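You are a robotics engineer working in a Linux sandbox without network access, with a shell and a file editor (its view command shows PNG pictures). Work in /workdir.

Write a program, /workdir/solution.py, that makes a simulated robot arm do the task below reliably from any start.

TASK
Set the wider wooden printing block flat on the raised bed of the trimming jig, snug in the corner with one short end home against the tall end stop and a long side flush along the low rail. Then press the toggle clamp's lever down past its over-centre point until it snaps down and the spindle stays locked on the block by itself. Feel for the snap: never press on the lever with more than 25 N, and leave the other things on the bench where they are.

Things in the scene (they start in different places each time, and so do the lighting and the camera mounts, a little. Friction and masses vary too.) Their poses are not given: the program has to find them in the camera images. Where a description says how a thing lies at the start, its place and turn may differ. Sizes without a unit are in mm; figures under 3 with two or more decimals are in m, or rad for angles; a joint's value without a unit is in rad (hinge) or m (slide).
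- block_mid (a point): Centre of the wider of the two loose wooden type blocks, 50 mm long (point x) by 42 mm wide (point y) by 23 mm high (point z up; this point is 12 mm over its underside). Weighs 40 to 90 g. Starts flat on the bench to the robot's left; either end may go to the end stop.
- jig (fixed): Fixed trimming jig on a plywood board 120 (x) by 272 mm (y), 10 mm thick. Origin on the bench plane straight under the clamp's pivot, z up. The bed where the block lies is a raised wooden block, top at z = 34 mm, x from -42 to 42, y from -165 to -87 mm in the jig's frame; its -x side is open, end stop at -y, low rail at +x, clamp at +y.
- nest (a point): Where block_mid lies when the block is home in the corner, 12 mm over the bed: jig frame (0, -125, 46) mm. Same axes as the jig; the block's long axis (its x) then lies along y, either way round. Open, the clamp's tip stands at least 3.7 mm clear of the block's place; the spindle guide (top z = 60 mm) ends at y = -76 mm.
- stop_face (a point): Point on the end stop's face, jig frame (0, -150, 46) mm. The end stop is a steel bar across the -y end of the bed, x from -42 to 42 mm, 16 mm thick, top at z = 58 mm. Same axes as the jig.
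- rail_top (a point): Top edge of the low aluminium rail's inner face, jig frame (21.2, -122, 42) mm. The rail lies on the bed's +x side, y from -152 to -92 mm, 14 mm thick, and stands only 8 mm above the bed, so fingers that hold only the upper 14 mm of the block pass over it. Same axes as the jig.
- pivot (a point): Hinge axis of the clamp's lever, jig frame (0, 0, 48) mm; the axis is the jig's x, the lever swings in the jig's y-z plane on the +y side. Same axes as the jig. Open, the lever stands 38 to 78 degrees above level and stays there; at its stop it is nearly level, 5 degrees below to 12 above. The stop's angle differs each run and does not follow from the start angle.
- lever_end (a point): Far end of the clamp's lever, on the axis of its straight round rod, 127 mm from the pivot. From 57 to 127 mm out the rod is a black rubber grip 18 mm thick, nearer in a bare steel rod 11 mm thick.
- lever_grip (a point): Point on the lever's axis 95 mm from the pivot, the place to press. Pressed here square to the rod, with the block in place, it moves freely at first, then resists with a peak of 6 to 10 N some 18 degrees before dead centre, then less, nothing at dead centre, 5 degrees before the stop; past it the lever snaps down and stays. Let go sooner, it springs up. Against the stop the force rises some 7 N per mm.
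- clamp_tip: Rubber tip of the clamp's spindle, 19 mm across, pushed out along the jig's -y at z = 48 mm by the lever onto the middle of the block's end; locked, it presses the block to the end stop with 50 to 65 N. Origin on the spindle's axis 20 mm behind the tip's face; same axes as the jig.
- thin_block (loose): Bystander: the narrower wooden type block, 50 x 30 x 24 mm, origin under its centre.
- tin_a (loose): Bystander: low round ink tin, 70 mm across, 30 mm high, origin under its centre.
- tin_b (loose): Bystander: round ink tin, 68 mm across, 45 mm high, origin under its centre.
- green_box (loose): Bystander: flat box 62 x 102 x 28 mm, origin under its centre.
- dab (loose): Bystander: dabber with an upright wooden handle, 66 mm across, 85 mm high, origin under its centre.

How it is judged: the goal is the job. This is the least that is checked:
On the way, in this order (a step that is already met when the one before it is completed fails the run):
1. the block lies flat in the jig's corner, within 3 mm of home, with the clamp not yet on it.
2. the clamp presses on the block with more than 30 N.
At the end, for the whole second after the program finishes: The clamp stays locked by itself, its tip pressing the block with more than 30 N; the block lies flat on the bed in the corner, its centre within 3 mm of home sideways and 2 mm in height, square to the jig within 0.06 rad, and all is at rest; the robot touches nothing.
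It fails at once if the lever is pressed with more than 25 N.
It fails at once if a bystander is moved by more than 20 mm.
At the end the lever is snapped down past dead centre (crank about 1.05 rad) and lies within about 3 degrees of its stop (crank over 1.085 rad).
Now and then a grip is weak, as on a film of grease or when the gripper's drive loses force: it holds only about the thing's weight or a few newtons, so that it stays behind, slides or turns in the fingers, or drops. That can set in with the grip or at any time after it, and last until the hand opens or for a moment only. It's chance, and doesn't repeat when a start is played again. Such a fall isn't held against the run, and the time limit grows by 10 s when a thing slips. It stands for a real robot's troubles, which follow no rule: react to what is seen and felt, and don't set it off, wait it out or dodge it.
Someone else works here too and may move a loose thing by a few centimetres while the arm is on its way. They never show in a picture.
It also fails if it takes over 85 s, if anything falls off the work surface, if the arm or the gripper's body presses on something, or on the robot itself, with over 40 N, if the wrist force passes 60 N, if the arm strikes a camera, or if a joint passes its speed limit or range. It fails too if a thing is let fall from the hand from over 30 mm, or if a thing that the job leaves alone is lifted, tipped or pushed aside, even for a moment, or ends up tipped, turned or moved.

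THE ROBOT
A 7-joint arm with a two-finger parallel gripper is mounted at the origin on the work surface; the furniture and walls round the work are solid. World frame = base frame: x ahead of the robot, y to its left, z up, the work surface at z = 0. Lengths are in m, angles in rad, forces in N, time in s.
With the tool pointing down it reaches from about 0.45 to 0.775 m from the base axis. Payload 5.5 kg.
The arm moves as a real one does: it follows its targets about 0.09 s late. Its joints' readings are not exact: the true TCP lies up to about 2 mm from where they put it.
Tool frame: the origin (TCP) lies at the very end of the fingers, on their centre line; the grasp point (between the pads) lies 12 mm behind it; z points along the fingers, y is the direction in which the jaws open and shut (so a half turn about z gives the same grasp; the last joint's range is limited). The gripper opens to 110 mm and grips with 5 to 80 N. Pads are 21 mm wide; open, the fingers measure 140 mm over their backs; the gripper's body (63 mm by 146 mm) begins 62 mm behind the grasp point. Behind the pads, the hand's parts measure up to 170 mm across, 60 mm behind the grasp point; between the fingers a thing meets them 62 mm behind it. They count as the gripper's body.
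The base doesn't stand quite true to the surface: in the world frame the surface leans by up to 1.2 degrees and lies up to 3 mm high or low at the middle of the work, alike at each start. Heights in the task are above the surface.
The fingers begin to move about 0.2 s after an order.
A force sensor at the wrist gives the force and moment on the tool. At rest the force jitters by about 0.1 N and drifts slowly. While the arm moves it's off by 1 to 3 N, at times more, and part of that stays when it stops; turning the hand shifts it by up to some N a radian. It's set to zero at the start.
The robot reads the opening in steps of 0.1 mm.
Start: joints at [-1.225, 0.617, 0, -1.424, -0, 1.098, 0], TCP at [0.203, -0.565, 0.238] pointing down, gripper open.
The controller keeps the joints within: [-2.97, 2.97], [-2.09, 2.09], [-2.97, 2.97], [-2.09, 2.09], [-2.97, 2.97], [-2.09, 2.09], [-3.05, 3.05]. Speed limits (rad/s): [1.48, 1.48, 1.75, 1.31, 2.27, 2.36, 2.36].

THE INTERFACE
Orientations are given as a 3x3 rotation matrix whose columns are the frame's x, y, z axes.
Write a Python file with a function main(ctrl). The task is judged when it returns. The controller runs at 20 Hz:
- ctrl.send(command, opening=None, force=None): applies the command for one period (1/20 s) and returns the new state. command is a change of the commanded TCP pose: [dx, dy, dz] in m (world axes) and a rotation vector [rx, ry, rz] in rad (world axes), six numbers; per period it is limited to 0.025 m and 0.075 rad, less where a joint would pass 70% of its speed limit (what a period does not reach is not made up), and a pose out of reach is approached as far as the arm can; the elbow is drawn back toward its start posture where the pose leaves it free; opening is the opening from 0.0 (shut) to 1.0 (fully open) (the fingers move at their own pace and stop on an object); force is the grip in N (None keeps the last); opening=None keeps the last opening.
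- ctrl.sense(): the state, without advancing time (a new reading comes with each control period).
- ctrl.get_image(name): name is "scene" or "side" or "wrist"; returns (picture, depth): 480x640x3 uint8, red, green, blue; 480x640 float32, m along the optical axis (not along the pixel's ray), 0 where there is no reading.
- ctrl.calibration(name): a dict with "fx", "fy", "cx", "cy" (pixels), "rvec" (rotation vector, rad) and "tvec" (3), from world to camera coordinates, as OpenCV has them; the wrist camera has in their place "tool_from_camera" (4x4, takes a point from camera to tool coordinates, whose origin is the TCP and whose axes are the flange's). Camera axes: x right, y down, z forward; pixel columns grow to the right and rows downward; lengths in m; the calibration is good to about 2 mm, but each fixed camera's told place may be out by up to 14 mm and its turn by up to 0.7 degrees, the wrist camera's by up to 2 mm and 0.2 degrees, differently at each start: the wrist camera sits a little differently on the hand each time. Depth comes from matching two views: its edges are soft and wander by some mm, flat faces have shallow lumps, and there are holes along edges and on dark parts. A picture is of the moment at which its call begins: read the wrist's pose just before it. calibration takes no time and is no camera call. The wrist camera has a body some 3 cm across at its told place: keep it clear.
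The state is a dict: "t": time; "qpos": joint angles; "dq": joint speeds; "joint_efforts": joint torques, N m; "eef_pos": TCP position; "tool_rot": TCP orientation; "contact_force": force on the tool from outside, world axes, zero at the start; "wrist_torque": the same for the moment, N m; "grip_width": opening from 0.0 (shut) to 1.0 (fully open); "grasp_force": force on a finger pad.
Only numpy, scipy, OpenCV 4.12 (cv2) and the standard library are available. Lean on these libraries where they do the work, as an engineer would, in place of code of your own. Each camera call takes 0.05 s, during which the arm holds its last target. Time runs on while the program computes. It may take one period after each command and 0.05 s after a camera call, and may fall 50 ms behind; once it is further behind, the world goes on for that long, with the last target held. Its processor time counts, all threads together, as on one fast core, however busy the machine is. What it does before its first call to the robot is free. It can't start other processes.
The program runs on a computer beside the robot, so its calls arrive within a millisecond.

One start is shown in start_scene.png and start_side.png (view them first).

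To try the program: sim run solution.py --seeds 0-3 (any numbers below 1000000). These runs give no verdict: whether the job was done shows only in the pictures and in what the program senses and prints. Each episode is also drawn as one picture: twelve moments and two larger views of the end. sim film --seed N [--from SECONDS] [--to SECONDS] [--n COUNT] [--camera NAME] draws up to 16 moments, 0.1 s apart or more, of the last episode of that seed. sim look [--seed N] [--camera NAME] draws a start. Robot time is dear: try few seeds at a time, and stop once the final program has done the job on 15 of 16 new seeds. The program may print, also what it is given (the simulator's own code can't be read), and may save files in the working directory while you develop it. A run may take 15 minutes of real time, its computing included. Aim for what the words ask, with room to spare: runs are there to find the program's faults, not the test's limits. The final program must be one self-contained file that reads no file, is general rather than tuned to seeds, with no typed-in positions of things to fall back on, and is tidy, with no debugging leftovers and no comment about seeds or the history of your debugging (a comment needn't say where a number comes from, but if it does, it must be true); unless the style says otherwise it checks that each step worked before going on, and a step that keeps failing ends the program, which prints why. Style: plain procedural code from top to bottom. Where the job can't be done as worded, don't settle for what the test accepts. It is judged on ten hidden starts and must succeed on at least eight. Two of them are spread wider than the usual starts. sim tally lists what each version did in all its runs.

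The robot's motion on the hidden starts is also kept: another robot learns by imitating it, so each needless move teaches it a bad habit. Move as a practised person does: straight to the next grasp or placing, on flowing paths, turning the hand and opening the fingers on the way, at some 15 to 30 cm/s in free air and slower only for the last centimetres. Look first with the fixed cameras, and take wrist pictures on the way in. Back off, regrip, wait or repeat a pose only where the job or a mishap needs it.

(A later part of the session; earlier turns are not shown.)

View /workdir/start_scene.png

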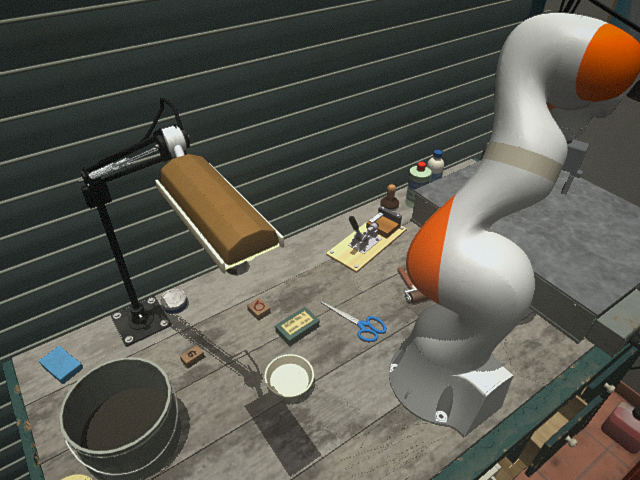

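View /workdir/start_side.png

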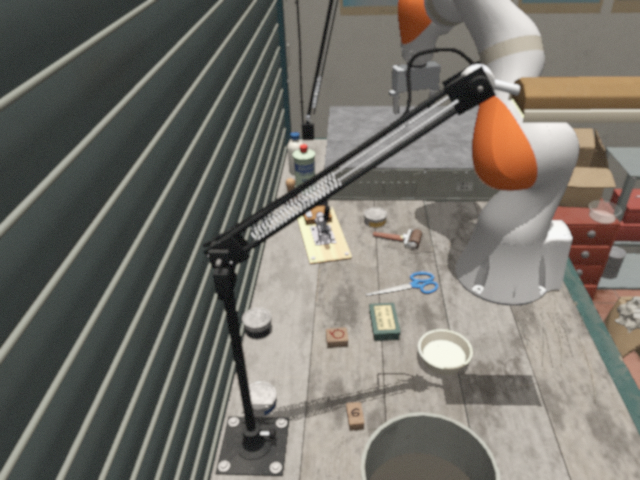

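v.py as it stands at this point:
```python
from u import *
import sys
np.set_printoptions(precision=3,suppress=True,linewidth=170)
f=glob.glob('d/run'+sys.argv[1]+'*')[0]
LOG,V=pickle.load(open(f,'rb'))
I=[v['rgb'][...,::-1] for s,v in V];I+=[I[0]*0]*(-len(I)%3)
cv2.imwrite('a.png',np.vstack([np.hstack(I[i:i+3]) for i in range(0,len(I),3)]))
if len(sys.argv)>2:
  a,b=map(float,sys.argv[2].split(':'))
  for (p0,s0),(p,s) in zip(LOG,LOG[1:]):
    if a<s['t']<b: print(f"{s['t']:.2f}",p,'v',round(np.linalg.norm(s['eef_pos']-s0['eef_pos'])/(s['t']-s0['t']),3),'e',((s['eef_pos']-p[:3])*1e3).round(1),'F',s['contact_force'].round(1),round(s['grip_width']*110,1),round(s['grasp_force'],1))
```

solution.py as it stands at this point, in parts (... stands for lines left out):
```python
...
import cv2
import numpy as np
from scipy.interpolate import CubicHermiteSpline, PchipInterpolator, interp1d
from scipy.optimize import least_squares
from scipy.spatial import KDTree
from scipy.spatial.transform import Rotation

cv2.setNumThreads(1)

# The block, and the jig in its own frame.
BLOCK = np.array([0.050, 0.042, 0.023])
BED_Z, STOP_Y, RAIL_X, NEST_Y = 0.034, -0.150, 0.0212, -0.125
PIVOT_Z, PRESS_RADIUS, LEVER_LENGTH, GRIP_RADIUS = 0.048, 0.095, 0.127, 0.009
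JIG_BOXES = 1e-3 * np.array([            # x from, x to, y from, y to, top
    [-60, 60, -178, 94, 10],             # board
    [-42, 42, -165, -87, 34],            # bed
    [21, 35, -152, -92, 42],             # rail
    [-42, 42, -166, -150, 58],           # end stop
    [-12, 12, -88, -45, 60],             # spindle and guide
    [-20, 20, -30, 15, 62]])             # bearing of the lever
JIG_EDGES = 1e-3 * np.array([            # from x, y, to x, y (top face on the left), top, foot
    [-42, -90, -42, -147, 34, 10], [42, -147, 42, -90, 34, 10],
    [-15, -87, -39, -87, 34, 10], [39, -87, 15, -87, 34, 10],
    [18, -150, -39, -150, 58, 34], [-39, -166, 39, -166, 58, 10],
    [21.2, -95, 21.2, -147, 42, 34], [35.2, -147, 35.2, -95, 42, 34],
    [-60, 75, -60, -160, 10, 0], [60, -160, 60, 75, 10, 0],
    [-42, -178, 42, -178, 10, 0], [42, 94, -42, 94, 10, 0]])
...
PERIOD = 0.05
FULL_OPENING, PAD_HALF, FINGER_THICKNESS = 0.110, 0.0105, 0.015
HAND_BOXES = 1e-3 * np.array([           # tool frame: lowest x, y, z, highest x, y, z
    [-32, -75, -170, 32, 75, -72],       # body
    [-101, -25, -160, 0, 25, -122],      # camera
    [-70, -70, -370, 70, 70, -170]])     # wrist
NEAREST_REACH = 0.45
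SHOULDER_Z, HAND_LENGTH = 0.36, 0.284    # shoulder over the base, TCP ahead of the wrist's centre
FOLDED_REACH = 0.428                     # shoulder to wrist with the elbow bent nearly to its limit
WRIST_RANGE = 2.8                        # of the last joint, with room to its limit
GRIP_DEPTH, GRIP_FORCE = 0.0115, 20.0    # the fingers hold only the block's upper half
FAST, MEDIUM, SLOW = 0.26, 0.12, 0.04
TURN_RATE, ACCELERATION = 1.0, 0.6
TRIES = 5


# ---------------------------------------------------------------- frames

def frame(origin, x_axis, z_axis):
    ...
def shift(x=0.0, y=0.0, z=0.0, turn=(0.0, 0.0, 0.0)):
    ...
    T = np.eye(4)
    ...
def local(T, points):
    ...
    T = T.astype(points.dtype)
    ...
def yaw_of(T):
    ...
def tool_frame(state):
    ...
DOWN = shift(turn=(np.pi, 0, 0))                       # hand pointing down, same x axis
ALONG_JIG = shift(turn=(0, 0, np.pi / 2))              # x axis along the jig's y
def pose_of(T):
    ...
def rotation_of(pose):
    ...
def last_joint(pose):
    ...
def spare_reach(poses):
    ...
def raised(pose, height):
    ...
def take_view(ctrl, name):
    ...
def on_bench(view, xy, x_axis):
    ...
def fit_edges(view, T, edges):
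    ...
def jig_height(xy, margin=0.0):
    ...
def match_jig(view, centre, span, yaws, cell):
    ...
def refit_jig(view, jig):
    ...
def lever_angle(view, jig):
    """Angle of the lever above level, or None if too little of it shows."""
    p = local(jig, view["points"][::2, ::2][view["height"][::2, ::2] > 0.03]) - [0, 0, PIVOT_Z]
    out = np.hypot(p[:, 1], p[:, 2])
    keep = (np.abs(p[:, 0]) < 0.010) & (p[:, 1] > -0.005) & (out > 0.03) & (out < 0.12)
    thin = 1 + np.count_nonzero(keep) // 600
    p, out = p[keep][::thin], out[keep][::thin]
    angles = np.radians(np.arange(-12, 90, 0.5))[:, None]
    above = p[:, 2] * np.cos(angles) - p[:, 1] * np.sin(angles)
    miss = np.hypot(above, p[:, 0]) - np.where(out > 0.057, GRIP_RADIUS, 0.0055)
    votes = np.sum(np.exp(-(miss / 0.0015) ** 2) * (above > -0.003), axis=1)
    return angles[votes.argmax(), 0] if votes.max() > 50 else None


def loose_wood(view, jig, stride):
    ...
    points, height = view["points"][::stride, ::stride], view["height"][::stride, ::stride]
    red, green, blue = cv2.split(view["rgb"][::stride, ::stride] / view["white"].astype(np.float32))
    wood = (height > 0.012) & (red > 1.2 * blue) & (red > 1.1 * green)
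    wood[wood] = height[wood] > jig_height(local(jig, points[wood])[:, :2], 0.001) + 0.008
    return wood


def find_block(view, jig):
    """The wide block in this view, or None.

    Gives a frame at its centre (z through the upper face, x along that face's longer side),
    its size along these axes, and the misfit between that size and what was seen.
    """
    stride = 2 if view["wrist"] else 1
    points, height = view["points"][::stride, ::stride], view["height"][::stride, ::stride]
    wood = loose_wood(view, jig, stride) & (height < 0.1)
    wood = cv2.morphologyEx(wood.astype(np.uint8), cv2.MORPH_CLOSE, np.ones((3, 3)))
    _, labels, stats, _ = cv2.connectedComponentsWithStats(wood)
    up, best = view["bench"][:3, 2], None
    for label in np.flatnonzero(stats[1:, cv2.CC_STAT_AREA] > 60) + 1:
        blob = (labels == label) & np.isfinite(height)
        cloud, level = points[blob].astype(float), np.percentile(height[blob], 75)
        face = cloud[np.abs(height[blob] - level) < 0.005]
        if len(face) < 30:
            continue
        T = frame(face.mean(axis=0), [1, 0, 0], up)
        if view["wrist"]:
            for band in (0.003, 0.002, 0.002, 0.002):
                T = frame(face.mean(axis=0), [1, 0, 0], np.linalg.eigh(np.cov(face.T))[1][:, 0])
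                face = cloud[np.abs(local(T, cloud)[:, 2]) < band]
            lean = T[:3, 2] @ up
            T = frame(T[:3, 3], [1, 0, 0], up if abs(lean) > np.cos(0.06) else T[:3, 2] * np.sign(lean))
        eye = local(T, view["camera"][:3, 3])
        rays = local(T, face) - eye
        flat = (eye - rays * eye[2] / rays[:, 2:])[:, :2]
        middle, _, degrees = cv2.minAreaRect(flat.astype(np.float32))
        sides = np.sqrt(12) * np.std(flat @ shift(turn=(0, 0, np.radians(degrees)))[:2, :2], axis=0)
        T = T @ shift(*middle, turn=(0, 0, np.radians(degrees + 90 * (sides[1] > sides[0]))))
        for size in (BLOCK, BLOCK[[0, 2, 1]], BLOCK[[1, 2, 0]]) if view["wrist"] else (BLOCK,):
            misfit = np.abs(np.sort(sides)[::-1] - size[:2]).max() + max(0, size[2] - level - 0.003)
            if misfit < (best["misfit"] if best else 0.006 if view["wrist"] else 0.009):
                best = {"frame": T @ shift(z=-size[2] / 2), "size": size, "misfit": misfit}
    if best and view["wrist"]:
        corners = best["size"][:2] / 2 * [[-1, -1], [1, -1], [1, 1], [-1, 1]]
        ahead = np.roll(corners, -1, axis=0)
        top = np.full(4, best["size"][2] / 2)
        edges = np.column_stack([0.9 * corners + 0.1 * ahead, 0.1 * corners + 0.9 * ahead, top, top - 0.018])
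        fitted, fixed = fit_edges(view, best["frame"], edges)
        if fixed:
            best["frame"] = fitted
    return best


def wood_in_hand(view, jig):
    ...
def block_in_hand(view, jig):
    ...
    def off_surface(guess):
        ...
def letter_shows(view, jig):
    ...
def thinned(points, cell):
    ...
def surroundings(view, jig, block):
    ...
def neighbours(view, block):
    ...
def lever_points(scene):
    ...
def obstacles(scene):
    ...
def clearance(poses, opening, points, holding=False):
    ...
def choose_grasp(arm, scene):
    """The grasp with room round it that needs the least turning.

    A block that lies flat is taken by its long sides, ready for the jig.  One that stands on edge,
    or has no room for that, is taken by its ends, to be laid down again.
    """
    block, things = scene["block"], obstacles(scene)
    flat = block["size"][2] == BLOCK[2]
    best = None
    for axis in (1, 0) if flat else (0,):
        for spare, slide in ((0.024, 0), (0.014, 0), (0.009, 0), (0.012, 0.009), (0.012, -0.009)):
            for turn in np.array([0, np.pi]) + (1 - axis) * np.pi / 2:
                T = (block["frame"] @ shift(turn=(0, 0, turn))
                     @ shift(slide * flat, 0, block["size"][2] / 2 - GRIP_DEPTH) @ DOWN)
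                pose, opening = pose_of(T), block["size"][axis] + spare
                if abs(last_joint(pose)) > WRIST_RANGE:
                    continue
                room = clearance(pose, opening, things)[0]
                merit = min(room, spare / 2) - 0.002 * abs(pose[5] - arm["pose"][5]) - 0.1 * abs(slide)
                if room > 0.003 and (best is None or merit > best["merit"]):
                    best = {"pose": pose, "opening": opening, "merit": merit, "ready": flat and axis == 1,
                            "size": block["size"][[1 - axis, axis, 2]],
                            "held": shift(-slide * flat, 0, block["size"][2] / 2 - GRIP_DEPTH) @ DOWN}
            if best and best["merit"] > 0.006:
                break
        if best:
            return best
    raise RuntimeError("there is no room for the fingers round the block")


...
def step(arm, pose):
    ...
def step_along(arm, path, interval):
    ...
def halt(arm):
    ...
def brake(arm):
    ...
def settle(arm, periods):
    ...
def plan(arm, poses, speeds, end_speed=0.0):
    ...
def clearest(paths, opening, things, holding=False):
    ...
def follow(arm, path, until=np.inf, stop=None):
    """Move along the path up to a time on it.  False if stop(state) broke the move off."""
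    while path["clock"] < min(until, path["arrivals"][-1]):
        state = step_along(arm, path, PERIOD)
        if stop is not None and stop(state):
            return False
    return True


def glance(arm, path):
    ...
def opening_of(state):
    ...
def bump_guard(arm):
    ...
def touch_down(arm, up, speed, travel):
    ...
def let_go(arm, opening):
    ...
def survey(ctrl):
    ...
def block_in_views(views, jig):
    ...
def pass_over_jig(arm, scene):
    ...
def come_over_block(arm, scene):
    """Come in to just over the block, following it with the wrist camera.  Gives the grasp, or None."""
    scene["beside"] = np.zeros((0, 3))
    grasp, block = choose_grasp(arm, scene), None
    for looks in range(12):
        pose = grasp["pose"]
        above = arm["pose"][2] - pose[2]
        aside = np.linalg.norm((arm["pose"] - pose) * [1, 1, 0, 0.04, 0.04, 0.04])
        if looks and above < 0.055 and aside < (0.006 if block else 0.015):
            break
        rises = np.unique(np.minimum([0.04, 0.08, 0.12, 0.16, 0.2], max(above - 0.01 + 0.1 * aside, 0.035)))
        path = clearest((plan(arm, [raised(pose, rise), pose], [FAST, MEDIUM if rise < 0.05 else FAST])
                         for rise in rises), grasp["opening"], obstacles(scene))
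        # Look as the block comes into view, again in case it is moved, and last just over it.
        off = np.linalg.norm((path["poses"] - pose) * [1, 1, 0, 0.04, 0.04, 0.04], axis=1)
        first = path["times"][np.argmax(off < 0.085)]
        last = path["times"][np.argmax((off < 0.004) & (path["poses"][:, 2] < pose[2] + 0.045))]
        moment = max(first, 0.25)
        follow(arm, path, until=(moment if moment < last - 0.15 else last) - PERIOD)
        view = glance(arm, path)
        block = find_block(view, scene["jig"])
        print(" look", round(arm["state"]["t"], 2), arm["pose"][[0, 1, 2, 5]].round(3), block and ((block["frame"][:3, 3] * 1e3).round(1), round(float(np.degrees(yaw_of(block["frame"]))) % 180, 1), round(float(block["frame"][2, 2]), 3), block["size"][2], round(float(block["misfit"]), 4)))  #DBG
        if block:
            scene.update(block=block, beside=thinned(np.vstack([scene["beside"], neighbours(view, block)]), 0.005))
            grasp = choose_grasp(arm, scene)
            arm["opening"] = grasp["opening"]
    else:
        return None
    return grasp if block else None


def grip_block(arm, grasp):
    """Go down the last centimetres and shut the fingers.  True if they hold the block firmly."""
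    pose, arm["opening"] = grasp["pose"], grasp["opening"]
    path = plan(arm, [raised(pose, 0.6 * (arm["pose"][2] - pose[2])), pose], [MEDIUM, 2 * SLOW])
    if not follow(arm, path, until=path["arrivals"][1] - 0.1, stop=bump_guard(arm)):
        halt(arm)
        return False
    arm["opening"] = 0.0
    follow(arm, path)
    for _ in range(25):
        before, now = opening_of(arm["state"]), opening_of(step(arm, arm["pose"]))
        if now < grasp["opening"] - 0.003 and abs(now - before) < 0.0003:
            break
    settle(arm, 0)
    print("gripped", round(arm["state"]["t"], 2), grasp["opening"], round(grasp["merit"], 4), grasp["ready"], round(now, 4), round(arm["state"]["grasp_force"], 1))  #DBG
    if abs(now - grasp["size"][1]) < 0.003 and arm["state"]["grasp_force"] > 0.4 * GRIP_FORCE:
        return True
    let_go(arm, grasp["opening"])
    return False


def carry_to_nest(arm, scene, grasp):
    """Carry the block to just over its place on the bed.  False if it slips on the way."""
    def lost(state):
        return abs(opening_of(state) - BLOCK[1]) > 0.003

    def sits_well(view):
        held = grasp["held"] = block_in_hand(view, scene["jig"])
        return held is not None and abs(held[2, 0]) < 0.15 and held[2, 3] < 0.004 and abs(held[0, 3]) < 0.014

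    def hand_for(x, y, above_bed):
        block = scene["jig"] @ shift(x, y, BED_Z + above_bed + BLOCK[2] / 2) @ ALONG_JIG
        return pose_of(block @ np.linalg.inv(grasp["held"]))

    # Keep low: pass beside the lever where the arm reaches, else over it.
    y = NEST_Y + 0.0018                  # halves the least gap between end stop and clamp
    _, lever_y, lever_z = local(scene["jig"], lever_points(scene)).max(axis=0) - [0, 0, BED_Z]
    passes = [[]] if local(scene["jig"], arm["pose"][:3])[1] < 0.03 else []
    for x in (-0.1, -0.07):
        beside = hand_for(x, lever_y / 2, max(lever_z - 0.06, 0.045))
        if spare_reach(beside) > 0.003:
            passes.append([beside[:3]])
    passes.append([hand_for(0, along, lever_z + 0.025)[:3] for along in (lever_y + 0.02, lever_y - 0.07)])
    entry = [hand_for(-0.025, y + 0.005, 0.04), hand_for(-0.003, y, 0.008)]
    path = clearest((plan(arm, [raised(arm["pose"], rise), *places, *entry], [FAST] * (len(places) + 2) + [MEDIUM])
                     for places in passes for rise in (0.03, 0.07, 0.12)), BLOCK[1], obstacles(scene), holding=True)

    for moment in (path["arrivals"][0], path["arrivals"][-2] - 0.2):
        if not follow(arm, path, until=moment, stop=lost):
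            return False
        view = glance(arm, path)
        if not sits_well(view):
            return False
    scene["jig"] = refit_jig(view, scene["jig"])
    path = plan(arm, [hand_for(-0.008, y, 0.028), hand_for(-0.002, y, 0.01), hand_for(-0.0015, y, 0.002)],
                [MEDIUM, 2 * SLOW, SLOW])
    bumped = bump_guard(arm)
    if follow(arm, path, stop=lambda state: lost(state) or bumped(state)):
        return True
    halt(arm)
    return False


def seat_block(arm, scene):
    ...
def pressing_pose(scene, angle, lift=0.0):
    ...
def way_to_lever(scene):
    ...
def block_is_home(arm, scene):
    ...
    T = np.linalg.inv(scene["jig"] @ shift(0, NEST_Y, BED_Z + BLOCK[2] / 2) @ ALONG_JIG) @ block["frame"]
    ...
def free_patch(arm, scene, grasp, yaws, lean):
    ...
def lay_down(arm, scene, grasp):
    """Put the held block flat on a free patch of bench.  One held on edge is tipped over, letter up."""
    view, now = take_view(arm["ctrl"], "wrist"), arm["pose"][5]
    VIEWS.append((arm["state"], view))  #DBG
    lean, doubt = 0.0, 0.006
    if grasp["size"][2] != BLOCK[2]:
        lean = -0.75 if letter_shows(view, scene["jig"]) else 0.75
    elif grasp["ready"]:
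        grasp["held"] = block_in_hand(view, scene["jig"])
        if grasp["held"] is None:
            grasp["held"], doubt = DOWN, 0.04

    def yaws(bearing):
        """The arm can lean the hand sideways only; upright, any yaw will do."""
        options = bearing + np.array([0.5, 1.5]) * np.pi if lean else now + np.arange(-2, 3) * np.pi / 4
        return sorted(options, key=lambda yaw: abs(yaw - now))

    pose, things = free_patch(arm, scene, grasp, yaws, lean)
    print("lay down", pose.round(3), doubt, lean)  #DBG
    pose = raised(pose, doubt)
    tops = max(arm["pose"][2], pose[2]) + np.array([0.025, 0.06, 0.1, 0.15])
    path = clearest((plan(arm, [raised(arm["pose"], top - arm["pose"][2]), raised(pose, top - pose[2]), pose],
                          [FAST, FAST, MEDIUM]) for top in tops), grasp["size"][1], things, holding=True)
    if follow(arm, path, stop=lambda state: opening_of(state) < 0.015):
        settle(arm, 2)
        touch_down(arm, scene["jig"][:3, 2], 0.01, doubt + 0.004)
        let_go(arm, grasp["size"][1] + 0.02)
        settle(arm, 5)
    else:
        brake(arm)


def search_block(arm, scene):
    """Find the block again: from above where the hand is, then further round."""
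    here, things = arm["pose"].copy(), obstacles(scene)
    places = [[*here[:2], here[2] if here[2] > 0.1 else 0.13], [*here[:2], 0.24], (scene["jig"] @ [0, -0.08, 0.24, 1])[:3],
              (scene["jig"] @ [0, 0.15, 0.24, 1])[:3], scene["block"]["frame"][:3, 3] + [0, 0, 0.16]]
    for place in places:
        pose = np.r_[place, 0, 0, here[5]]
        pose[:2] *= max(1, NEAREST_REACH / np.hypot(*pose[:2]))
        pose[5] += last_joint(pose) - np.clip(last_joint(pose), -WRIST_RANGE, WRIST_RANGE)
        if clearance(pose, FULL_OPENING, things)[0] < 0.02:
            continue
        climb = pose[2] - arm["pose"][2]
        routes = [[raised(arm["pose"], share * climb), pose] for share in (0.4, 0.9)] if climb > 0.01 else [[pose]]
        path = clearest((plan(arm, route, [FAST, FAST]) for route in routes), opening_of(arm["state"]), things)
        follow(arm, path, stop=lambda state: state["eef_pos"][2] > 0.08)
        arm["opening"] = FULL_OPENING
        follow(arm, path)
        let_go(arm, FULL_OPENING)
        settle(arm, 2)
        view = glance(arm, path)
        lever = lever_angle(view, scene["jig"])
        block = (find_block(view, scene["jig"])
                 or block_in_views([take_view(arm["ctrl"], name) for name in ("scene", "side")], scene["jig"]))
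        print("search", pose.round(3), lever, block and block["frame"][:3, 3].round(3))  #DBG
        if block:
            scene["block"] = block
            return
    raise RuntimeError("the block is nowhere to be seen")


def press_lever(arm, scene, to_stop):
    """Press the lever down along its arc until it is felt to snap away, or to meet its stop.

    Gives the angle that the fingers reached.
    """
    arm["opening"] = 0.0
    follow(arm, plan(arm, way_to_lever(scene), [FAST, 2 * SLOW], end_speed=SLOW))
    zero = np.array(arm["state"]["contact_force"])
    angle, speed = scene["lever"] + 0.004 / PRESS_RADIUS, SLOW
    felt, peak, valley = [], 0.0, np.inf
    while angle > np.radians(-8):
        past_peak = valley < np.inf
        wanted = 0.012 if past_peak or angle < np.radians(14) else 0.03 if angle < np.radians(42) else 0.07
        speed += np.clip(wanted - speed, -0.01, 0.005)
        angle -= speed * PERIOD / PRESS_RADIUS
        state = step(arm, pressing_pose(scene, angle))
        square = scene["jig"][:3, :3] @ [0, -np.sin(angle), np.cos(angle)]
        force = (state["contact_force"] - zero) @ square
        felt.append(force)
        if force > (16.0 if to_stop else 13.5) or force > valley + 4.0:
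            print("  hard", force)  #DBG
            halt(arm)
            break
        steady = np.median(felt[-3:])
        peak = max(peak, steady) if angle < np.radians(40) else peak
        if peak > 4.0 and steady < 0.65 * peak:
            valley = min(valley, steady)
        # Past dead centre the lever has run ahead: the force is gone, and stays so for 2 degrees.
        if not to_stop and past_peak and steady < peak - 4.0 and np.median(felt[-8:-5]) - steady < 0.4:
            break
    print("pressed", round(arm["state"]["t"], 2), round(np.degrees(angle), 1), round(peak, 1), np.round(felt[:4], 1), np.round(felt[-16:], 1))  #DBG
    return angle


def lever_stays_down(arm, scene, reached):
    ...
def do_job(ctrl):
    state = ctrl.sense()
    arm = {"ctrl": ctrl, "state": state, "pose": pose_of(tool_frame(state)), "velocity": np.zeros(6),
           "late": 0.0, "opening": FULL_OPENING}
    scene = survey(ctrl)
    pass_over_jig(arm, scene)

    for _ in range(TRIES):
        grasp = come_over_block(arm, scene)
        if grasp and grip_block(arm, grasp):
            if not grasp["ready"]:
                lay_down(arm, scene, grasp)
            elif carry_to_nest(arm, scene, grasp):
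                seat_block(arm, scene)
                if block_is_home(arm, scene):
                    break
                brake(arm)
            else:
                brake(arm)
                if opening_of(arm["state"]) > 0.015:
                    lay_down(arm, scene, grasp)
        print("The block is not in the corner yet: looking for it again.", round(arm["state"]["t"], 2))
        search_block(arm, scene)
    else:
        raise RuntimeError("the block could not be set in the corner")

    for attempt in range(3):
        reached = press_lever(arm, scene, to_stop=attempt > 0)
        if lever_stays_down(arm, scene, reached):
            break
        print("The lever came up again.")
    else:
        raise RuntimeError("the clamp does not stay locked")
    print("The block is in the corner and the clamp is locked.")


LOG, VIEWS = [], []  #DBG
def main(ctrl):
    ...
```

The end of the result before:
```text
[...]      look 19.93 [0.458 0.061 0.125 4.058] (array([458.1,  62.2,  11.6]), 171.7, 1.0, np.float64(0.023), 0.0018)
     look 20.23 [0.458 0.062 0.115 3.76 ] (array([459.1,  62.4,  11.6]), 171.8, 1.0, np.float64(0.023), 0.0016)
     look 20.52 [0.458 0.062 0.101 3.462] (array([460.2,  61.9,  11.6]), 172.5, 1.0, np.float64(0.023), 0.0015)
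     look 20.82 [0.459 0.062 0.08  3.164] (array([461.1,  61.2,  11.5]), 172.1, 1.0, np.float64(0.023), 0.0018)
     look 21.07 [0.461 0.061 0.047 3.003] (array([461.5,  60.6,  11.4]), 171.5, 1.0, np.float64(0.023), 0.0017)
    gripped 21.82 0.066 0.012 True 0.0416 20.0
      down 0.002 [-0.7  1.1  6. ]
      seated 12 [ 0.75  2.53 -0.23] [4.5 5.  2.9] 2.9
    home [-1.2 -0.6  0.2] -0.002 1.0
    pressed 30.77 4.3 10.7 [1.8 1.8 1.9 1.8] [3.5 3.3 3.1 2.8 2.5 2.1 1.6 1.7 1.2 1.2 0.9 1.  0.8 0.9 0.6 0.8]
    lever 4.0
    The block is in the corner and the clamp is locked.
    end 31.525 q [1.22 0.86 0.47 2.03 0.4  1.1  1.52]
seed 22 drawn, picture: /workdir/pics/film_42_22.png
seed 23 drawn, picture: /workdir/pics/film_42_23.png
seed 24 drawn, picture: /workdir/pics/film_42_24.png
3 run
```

```bash
cd /workdir; sim film --seed 23 --from 7.5 --to 8.1 --n 6 --camera wrist; python3 v.py 35.1; ls pics | tail -4
```

View /workdir/a.png

```text
picture: /workdir/pics/part_0_23.png
look_5.png
look_6.png
look_7.png
part_0_23.png
```

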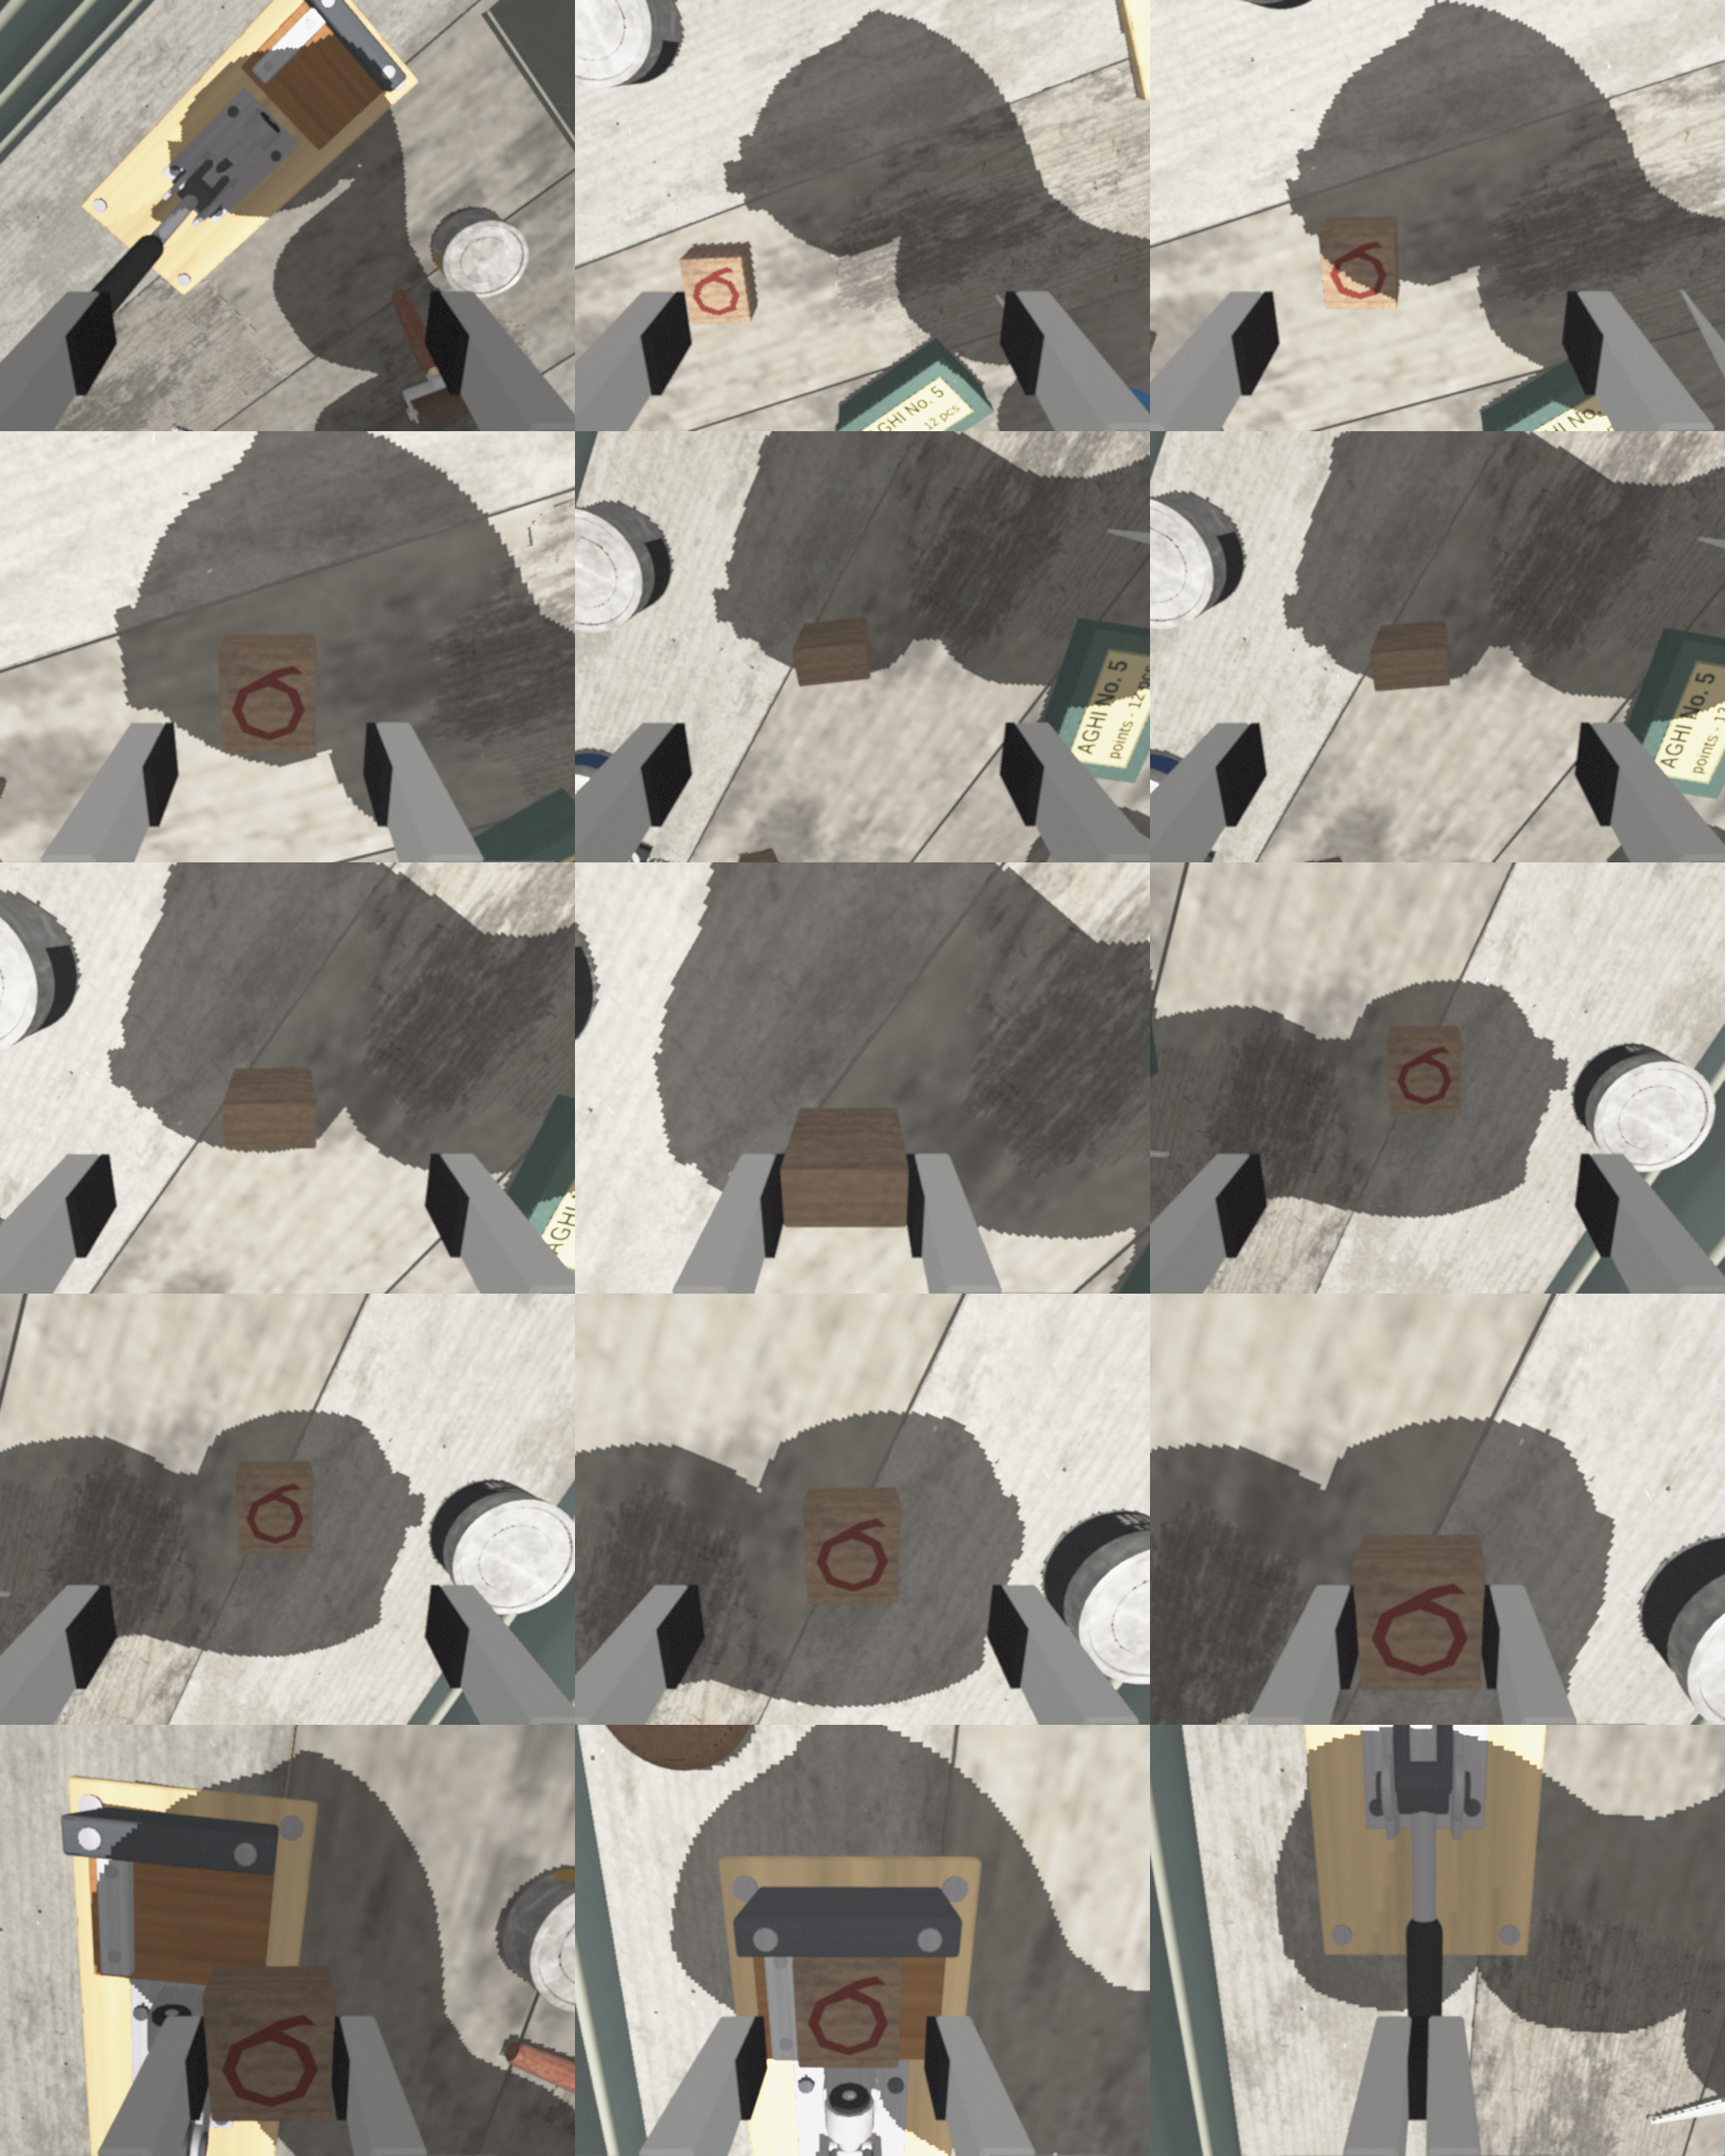

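View /workdir/pics/part_0_23.png

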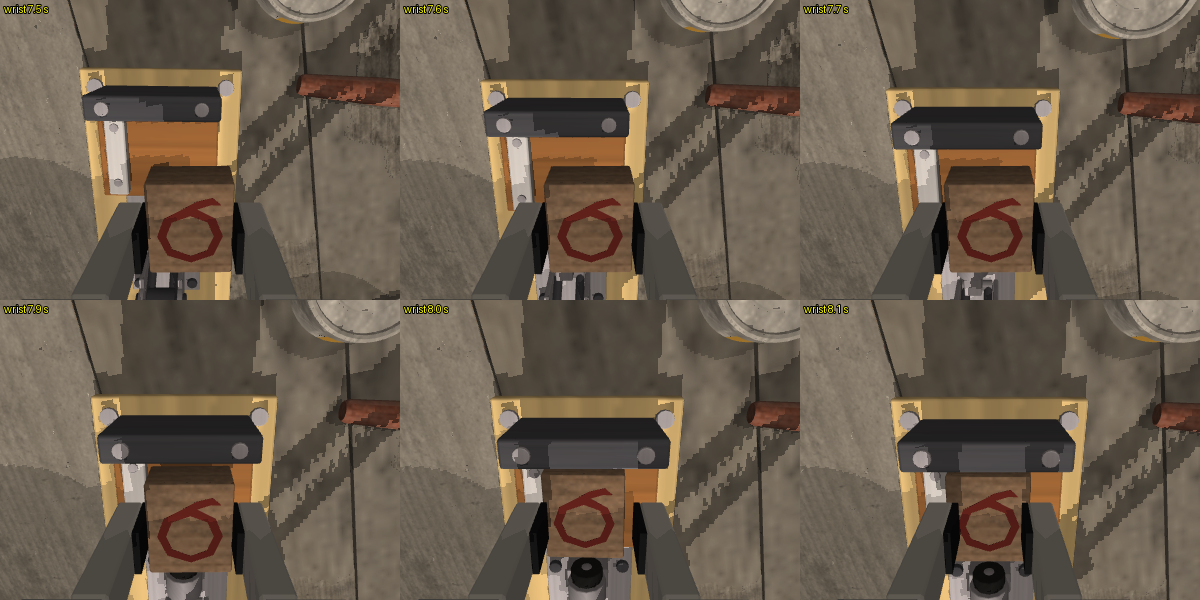

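```bash
cd /workdir; python3 - <<'E'
s=open('solution.py').read()
def rep(a,b):
    global s
    assert s.count(a)==1,(a,s.count(a)); s=s.replace(a,b)
def span(a,b,new):
    global s
    i=s.index(a);j=s.index(b,i);s=s[:i]+new+s[j:]
rep("0.0115, 20.0 ","0.0115, 15.0 ")
rep("BED_Z, STOP_Y, RAIL_X, NEST_Y = 0.034, -0.150, 0.0212, -0.125","BED_Z, NEST_Y = 0.034, -0.125")
span('def halt','def brake','''def halt(arm, lift=0.0):
    """Take the target back to where the hand is, or a little above, to take the load off a contact."""
    step(arm, raised(np.r_[arm["state"]["eef_pos"], arm["pose"][3:]], lift))


''')
rep('''stop=bump_guard(arm)):
        halt(arm)''','''stop=bump_guard(arm)):
        halt(arm, 0.005)''')
rep('''        return True
    halt(arm)
    return False''','''        return True
    halt(arm, 0.005)
    return False''')
rep('''hand_for(-0.008, y, 0.028), hand_for(-0.002, y, 0.01), hand_for(-0.0015, y, 0.002)],
                [MEDIUM, 2 * SLOW, SLOW])''','''hand_for(-0.008, y, 0.028), hand_for(-0.003, y, 0.017), hand_for(-0.0015, y, 0.002)],
                [MEDIUM, 2 * SLOW, SLOW])''')
rep("np.array([0.025, 0.06, 0.1, 0.15])","np.array([0.025, 0.06, 0.1, 0.15, 0.2])")
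span('''    best = None
    for axis in (1, 0) if flat''','    raise RuntimeError("there is no room','''    for axis in (1, 0) if flat else (0,):
        best = None
        for spare, slide, pitch in GRASP_VARIANTS if flat else GRASP_VARIANTS[:3]:
            for turn in np.array([0, np.pi]) + (1 - axis) * np.pi / 2:
                hand = shift(slide, 0, block["size"][2] / 2 - GRIP_DEPTH, turn=(0, pitch, 0)) @ DOWN
                pose = pose_of(block["frame"] @ shift(turn=(0, 0, turn)) @ hand)
                if abs(last_joint(pose)) > WRIST_RANGE or spare_reach(raised(pose, 0.06)) < -0.008:
                    continue
                opening = block["size"][axis] + spare
                room = clearance(pose, opening, things)[0]
                merit = min(room, spare / 2) - 0.002 * abs(pose[5] - arm["pose"][5])
                merit -= 0.1 * abs(slide) + 0.02 * abs(pitch)
                if room > 0.003 and (best is None or merit > best["merit"]):
                    best = {"pose": pose, "opening": opening, "merit": merit, "ready": flat and axis == 1,
                            "size": block["size"][[1 - axis, axis, 2]], "held": np.linalg.inv(hand)}
            if best and best["merit"] > 0.006:
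                break
        if best:
            return best
''')
rep('''FAST, MEDIUM''','''GRASP_VARIANTS = [                       # spare opening, slide along the block, pitch about the jaws
    (0.024, 0, 0), (0.014, 0, 0), (0.009, 0, 0), (0.012, 0.009, 0), (0.012, -0.009, 0),
    (0.014, 0, 0.12), (0.014, 0, -0.12), (0.014, 0, 0.25), (0.014, 0, -0.25)]
FAST, MEDIUM''') if s.count('FAST, MEDIUM')==1 else rep('''FAST, MEDIUM, SLOW =''','''GRASP_VARIANTS = [                       # spare opening, slide along the block, pitch about the jaws
    (0.024, 0, 0), (0.014, 0, 0), (0.009, 0, 0), (0.012, 0.009, 0), (0.012, -0.009, 0),
    (0.014, 0, 0.12), (0.014, 0, -0.12), (0.014, 0, 0.25), (0.014, 0, -0.25)]
FAST, MEDIUM, SLOW =''')
span('def find_block','    if best and view["wrist"]','''def upper_face(view, cloud, face):
    """Frame in the middle of a blob's upper face, x along its longer side, and the two side lengths."""
    up = view["bench"][:3, 2]
    T = frame(face.mean(axis=0), [1, 0, 0], up)
    if view["wrist"]:                    # sharp enough to tell whether the face leans
        for band in (0.003, 0.002, 0.002, 0.002):
            T = frame(face.mean(axis=0), [1, 0, 0], np.linalg.eigh(np.cov(face.T))[1][:, 0])
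            on_plane = np.abs(local(T, cloud)[:, 2]) < band
            face = cloud[on_plane] if np.count_nonzero(on_plane) > 10 else face
        lean = T[:3, 2] @ up
        T = frame(T[:3, 3], [1, 0, 0], up if abs(lean) > np.cos(0.06) else T[:3, 2] * np.copysign(1, lean))
    eye = local(T, view["camera"][:3, 3])
    rays = local(T, face) - eye
    flat = (eye - rays * eye[2] / rays[:, 2:])[:, :2]
    middle, _, degrees = cv2.minAreaRect(flat.astype(np.float32))
    sides = np.sqrt(12) * np.std(flat @ shift(turn=(0, 0, np.radians(degrees)))[:2, :2], axis=0)
    return T @ shift(*middle, turn=(0, 0, np.radians(degrees + 90 * (sides[1] > sides[0])))), np.sort(sides)[::-1]


def find_block(view, jig):
    """The wide block in this view, or None.

    Gives a frame at its centre (z through the upper face, x along that face's longer side),
    its size along these axes, and the misfit between that size and what was seen.
    """
    if view["wrist"]:
        stride, least_misfit, sizes = 2, 0.006, (BLOCK, BLOCK[[0, 2, 1]], BLOCK[[1, 2, 0]])
    else:
        stride, least_misfit, sizes = 1, 0.009, (BLOCK,)
    points, height = view["points"][::stride, ::stride], view["height"][::stride, ::stride]
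    wood = (loose_wood(view, jig, stride) & (height < 0.1)).astype(np.uint8)
    _, labels, stats, _ = cv2.connectedComponentsWithStats(cv2.morphologyEx(wood, cv2.MORPH_CLOSE, np.ones((3, 3))))
    best = None
    for label in np.flatnonzero(stats[1:, cv2.CC_STAT_AREA] > 60) + 1:
        blob = (labels == label) & np.isfinite(height)
        cloud, level = points[blob].astype(float), np.percentile(height[blob], 75)
        face = cloud[np.abs(height[blob] - level) < 0.005]
        if len(face) < 30:
            continue
        T, sides = upper_face(view, cloud, face)
        for size in sizes:
            misfit = np.abs(sides - size[:2]).max() + max(0, size[2] - level - 0.003)
            if misfit < least_misfit:
                best, least_misfit = {"frame": T @ shift(z=-size[2] / 2), "size": size, "misfit": misfit}, misfit
''')
rep('''        lever = lever_angle(view, scene["jig"])
        block = (''','''        block = (''')
rep('pose.round(3), lever, block and','pose.round(3), block and')
rep("(16.0 if to_stop else 13.5)","(17.0 if to_stop else 14.5)")
rep("steady < peak - 4.0 and","steady < 0.3 * peak and")
rep('''    Gives the angle that the fingers reached.
''','''    Gives the angle that the fingers reached, and whether the force rose and fell as it does
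    when the spindle presses on the block.
''')
rep("    return angle\n","    return angle, valley < np.inf\n")
rep('''        reached = press_lever(arm, scene, to_stop=attempt > 0)
        if lever_stays_down(arm, scene, reached):
            break
        print("The lever came up again.")
    else:
        raise RuntimeError("the clamp does not stay locked")
''','''        reached, over_peak = press_lever(arm, scene, to_stop=attempt > 0)
        if lever_stays_down(arm, scene, reached):
            break
        print("The lever came up again.")
    else:
        raise RuntimeError("the clamp does not stay locked")
    if not over_peak:
        raise RuntimeError("the lever is down, but the clamp was not felt to press on the block")
''')
open('solution.py','w').write(s)
E
sed -i '/st\["grip_width"\] = min/s/0 < s.n < 9/0 < s.n < 9 and st["grip_width"] > 0.379/' wrap.txt
(cat solution.py wrap.txt; echo "LO,HI=0.3,3.0") > drop.py; rm d/run*; sim run drop.py --seeds 30-37| grep -v "hand 2\|hand 3\| look\|pressed\|drawn\|^      *-\?[0-9]"
```

```text
seed 30: ran (30.97 s, 0.23 s of it while the program computed)
  peaks (forces smoothed over 0.04 s; joint_speed as a share of its limit): {'wrist_N': 24.73, 'joint_speed': 0.42}
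  printed:
    jig 0.65 [ 0.471 -0.11   0.001] 2.5 True 68.0
    gripped 4.94 0.066 0.012 True 0.0417 15.0
    DROP 2.7 [ 0.46  -0.23   0.088]
    search [ 0.47  -0.232  0.13   0.     0.     1.617] [ 0.473 -0.225  0.05 ]
    gripped 10.24 0.066 0.012 True 0.0417 15.0
    lay down [ 0.595  0.009  0.015 -0.019  0.008  1.623] 0.006 0.0
      down 0.006500000000000001 [-5.4  0.3 25.1]
    search [0.595 0.009 0.13  0.    0.    1.623] [0.596 0.009 0.01 ]
    gripped 19.62 0.066 0.012 True 0.0417 15.0
      down 0.0017500000000000003 [-1.   1.1  9.6]
      seated 9 [ 2.19  2.29 -0.16] [5.9 7.1 7.1] 7.1
    home [-1.  -0.5  0.4] -0.001 1.0
    lever 6.5
    The block is in the corner and the clamp is locked.
    end 29.6167 q [1.22 0.96 0.21 1.92 0.2  1.1  1.56]
seed 31: ran (26.69 s, 0.34 s of it while the program computed)
  peaks (forces smoothed over 0.04 s; joint_speed as a share of its limit): {'wrist_N': 10.69, 'joint_speed': 0.44}; upsets: ['block was moved 18 mm at 3.7 s']
  printed:
    jig 0.66 [ 0.548 -0.049  0.001] -0.9 True 58.5
    gripped 5.27 0.066 0.012 True 0.0417 15.0
    DROP 1.55 [0.46  0.092 0.115]
    search [0.45  0.013 0.12  0.    0.    2.07 ] [0.463 0.057 0.012]
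    gripped 12.54 0.066 0.012 True 0.0417 15.0
      down 0.0015 [-0.8 -0.5  3.8]
      seated 17 [ 3.82  1.95 -0.03] [4.7 5.  4.5] 4.5
    home [-0.8 -0.5  0.5] -0.006 1.0
    lever 0.5
    The block is in the corner and the clamp is locked.
    end 25.3917 q [1.22 1.   0.5  1.97 0.61 1.1  1.81]
seed 32: ran (23.74 s, 0.49 s of it while the program computed)
  peaks (forces smoothed over 0.04 s; joint_speed as a share of its limit): {'wrist_N': 13.1, 'joint_speed': 0.54}
  printed:
    jig 0.58 [ 0.572 -0.096  0.003] 0.8 True 59.5
      tight path -0.007964297714703056
      tight path -0.008496474612378138
      tight path -0.00616085209272944
    gripped 5.84 0.056 0.0046 True 0.0417 15.0
      tight path -0.005639853103431036
    DROP 2.93 [ 0.545 -0.21   0.094]
    search [ 0.559 -0.218  0.13   0.     0.     1.588] [ 0.552 -0.21   0.051]
    gripped 11.34 0.066 0.012 True 0.0417 15.0
      down 0.002 [-3.   1.4 11.8]
      seated 10 [ 2.35  2.05 -0.14] [5.6 7.1 7.7] 7.7
    home [-0.8 -1.   0.5] 0.0 1.0
    lever -1.0
    The block is in the corner and the clamp is locked.
    end 22.4417 q [1.22 1.1  0.37 1.92 0.28 1.1  1.55]
seed 33: ran (20.85 s, 0.25 s of it while the program computed)
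  peaks (forces smoothed over 0.04 s; joint_speed as a share of its limit): {'wrist_N': 12.55, 'joint_speed': 0.53}; upsets: ['block was moved 18 mm at 3.9 s']
  printed:
    jig 0.66 [ 0.563 -0.014 -0.   ] -7.3 True 59.99999999999999
    gripped 5.55 0.066 0.012 True 0.0417 15.0
    DROP 0.98 [0.506 0.228 0.099]
    search [0.487 0.156 0.111 0.    0.    2.654] [0.501 0.21  0.008]
    gripped 9.2 0.066 0.012 True 0.0417 15.0
      down 0.002 [-2.7  1.1 13.3]
      seated 9 [ 2.25  2.   -0.11] [4.8 6.4 6. ] 6.0
    home [-0.7 -0.5  0.3] -0.008 1.0
    lever -1.5000000000000002
    The block is in the corner and the clamp is locked.
    end 19.55 q [1.22 1.06 0.3  1.9  0.26 1.1  1.82]
seed 34: ran (20.99 s, 0.34 s of it while the program computed)
  peaks (forces smoothed over 0.04 s; joint_speed as a share of its limit): {'wrist_N': 10.79, 'joint_speed': 0.5}
  printed:
    jig 0.65 [ 0.477  0.118 -0.001] 4.3 True 69.5
    gripped 5.32 0.066 0.012 True 0.0417 15.0
    DROP 1.71 [0.407 0.139 0.127]
    search [0.438 0.103 0.24  0.    0.    2.329] [0.375 0.13  0.012]
      tight path -0.003677968949645505
      tight path -0.0038606940500331977
      tight path -0.00388958090417503
      tight path -0.003761895686700545
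    gripped 10.79 0.056 0.0017 True 0.0417 15.0
      tight path -0.004925469336525268
      down 0.0017500000000000003 [-0.8 -1.   7. ]
      seated 8 [ 1.82  2.3  -0.08] [4.8 5.  3.5] 3.5
    home [-0.8 -0.6  0.4] 0.008 1.0
    lever 11.5
    The block is in the corner and the clamp is locked.
    end 19.6917 q [1.22 0.85 0.42 2.06 0.37 1.1  1.89]
seed 35: ran (31.17 s, 0.07 s of it while the program computed)
  peaks (forces smoothed over 0.04 s; joint_speed as a share of its limit): {'wrist_N': 14.23, 'joint_speed': 0.7}; upsets: ['block was moved 22 mm at 3.4 s']
  printed:
    jig 0.66 [ 0.483 -0.12   0.002] 12.8 True 72.0
    gripped 5.22 0.066 0.012 True 0.0417 15.0
    DROP 1.38 [0.428 0.073 0.194]
    search [ 4.550e-01 -1.000e-03  2.120e-01  0.000e+00  0.000e+00  2.851e+00] [0.444 0.078 0.02 ]
    gripped 10.43 0.07400000000000001 0.012 False 0.0496 15.0
    letter 1916 [1.13684211 1.16004296 1.16933976 1.18164667]
    lay down [ 0.464  0.071  0.029 -0.757 -0.104  4.868] 0.006 0.75
      down 0.006500000000000001 [-0.   1.5  7.3]
    search [0.464 0.071 0.13  0.    0.    4.868] [0.462 0.077 0.01 ]
    gripped 20.52 0.066 0.012 True 0.0417 15.0
      down 0.00075 [-0.7  0.4  3.9]
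      seated 11 [ 2.45  2.53 -0.6 ] [4.2 6.2 6.8] 6.8
    home [-1.1 -0.3  0.3] 0.002 1.0
    lever 9.5
    The block is in the corner and the clamp is locked.
    end 29.875 q [1.22 0.98 0.43 2.02 0.83 1.1  1.79]
seed 36: ran (25.53 s, 0.38 s of it while the program computed)
  peaks (forces smoothed over 0.04 s; joint_speed as a share of its limit): {'wrist_N': 24.36, 'joint_speed': 0.49}
  printed:
    jig 0.64 [ 0.515 -0.063  0.001] 10.9 True 73.0
    gripped 5.33 0.066 0.012 True 0.0417 15.0
    DROP 2.95 [ 0.536 -0.185  0.057]
    lay down [ 0.416 -0.219  0.02  -0.019  0.009  0.979] 0.006 0.0
      down 0.006500000000000001 [-4.6  2.5 27.9]
    search [ 0.416 -0.22   0.13   0.     0.     0.979] [ 0.416 -0.219  0.016]
    gripped 15.53 0.066 0.012 True 0.0417 15.0
      down 0.0017500000000000003 [-0.2 -0.3  3.1]
      seated 16 [ 3.25  1.87 -0.11] [4.2 5.1 3.7] 3.7
    home [-0.6 -0.9  0.4] -0.005 1.0
    lever 11.5
    The block is in the corner and the clamp is locked.
    end 24.2333 q [1.22 0.94 0.24 1.98 0.22 1.1  1.64]
seed 37: ran (20.53 s, 0.38 s of it while the program computed)
  peaks (forces smoothed over 0.04 s; joint_speed as a share of its limit): {'wrist_N': 16.01, 'joint_speed': 0.58}
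  printed:
    jig 0.64 [ 0.525 -0.122  0.   ] 5.7 True 68.0
    gripped 5.39 0.066 0.012 True 0.0417 15.0
    DROP 1.65 [ 0.439 -0.007  0.124]
    search [ 0.451 -0.086  0.24   0.     0.     2.038] [ 0.417 -0.05   0.012]
      tight path -0.005146081456002927
      tight path -0.005085156898839593
      tight path -0.005457853959930592
      tight path -0.005334983711944352
    gripped 10.73 0.066 0.0099 True 0.0417 15.0
      tight path -0.004691338295119141
      down 0.0015 [-0.1  0.5  3.2]
      seated 8 [ 2.04  2.08 -0.01] [5.6 5.6 7.7] 7.7
    home [-0.7 -0.7  0.6] -0.003 1.0
    lever 10.0
    The block is in the corner and the clamp is locked.
    end 19.2333 q [1.22 0.88 0.25 2.06 0.26 1.1  1.4 ]
8 run
```

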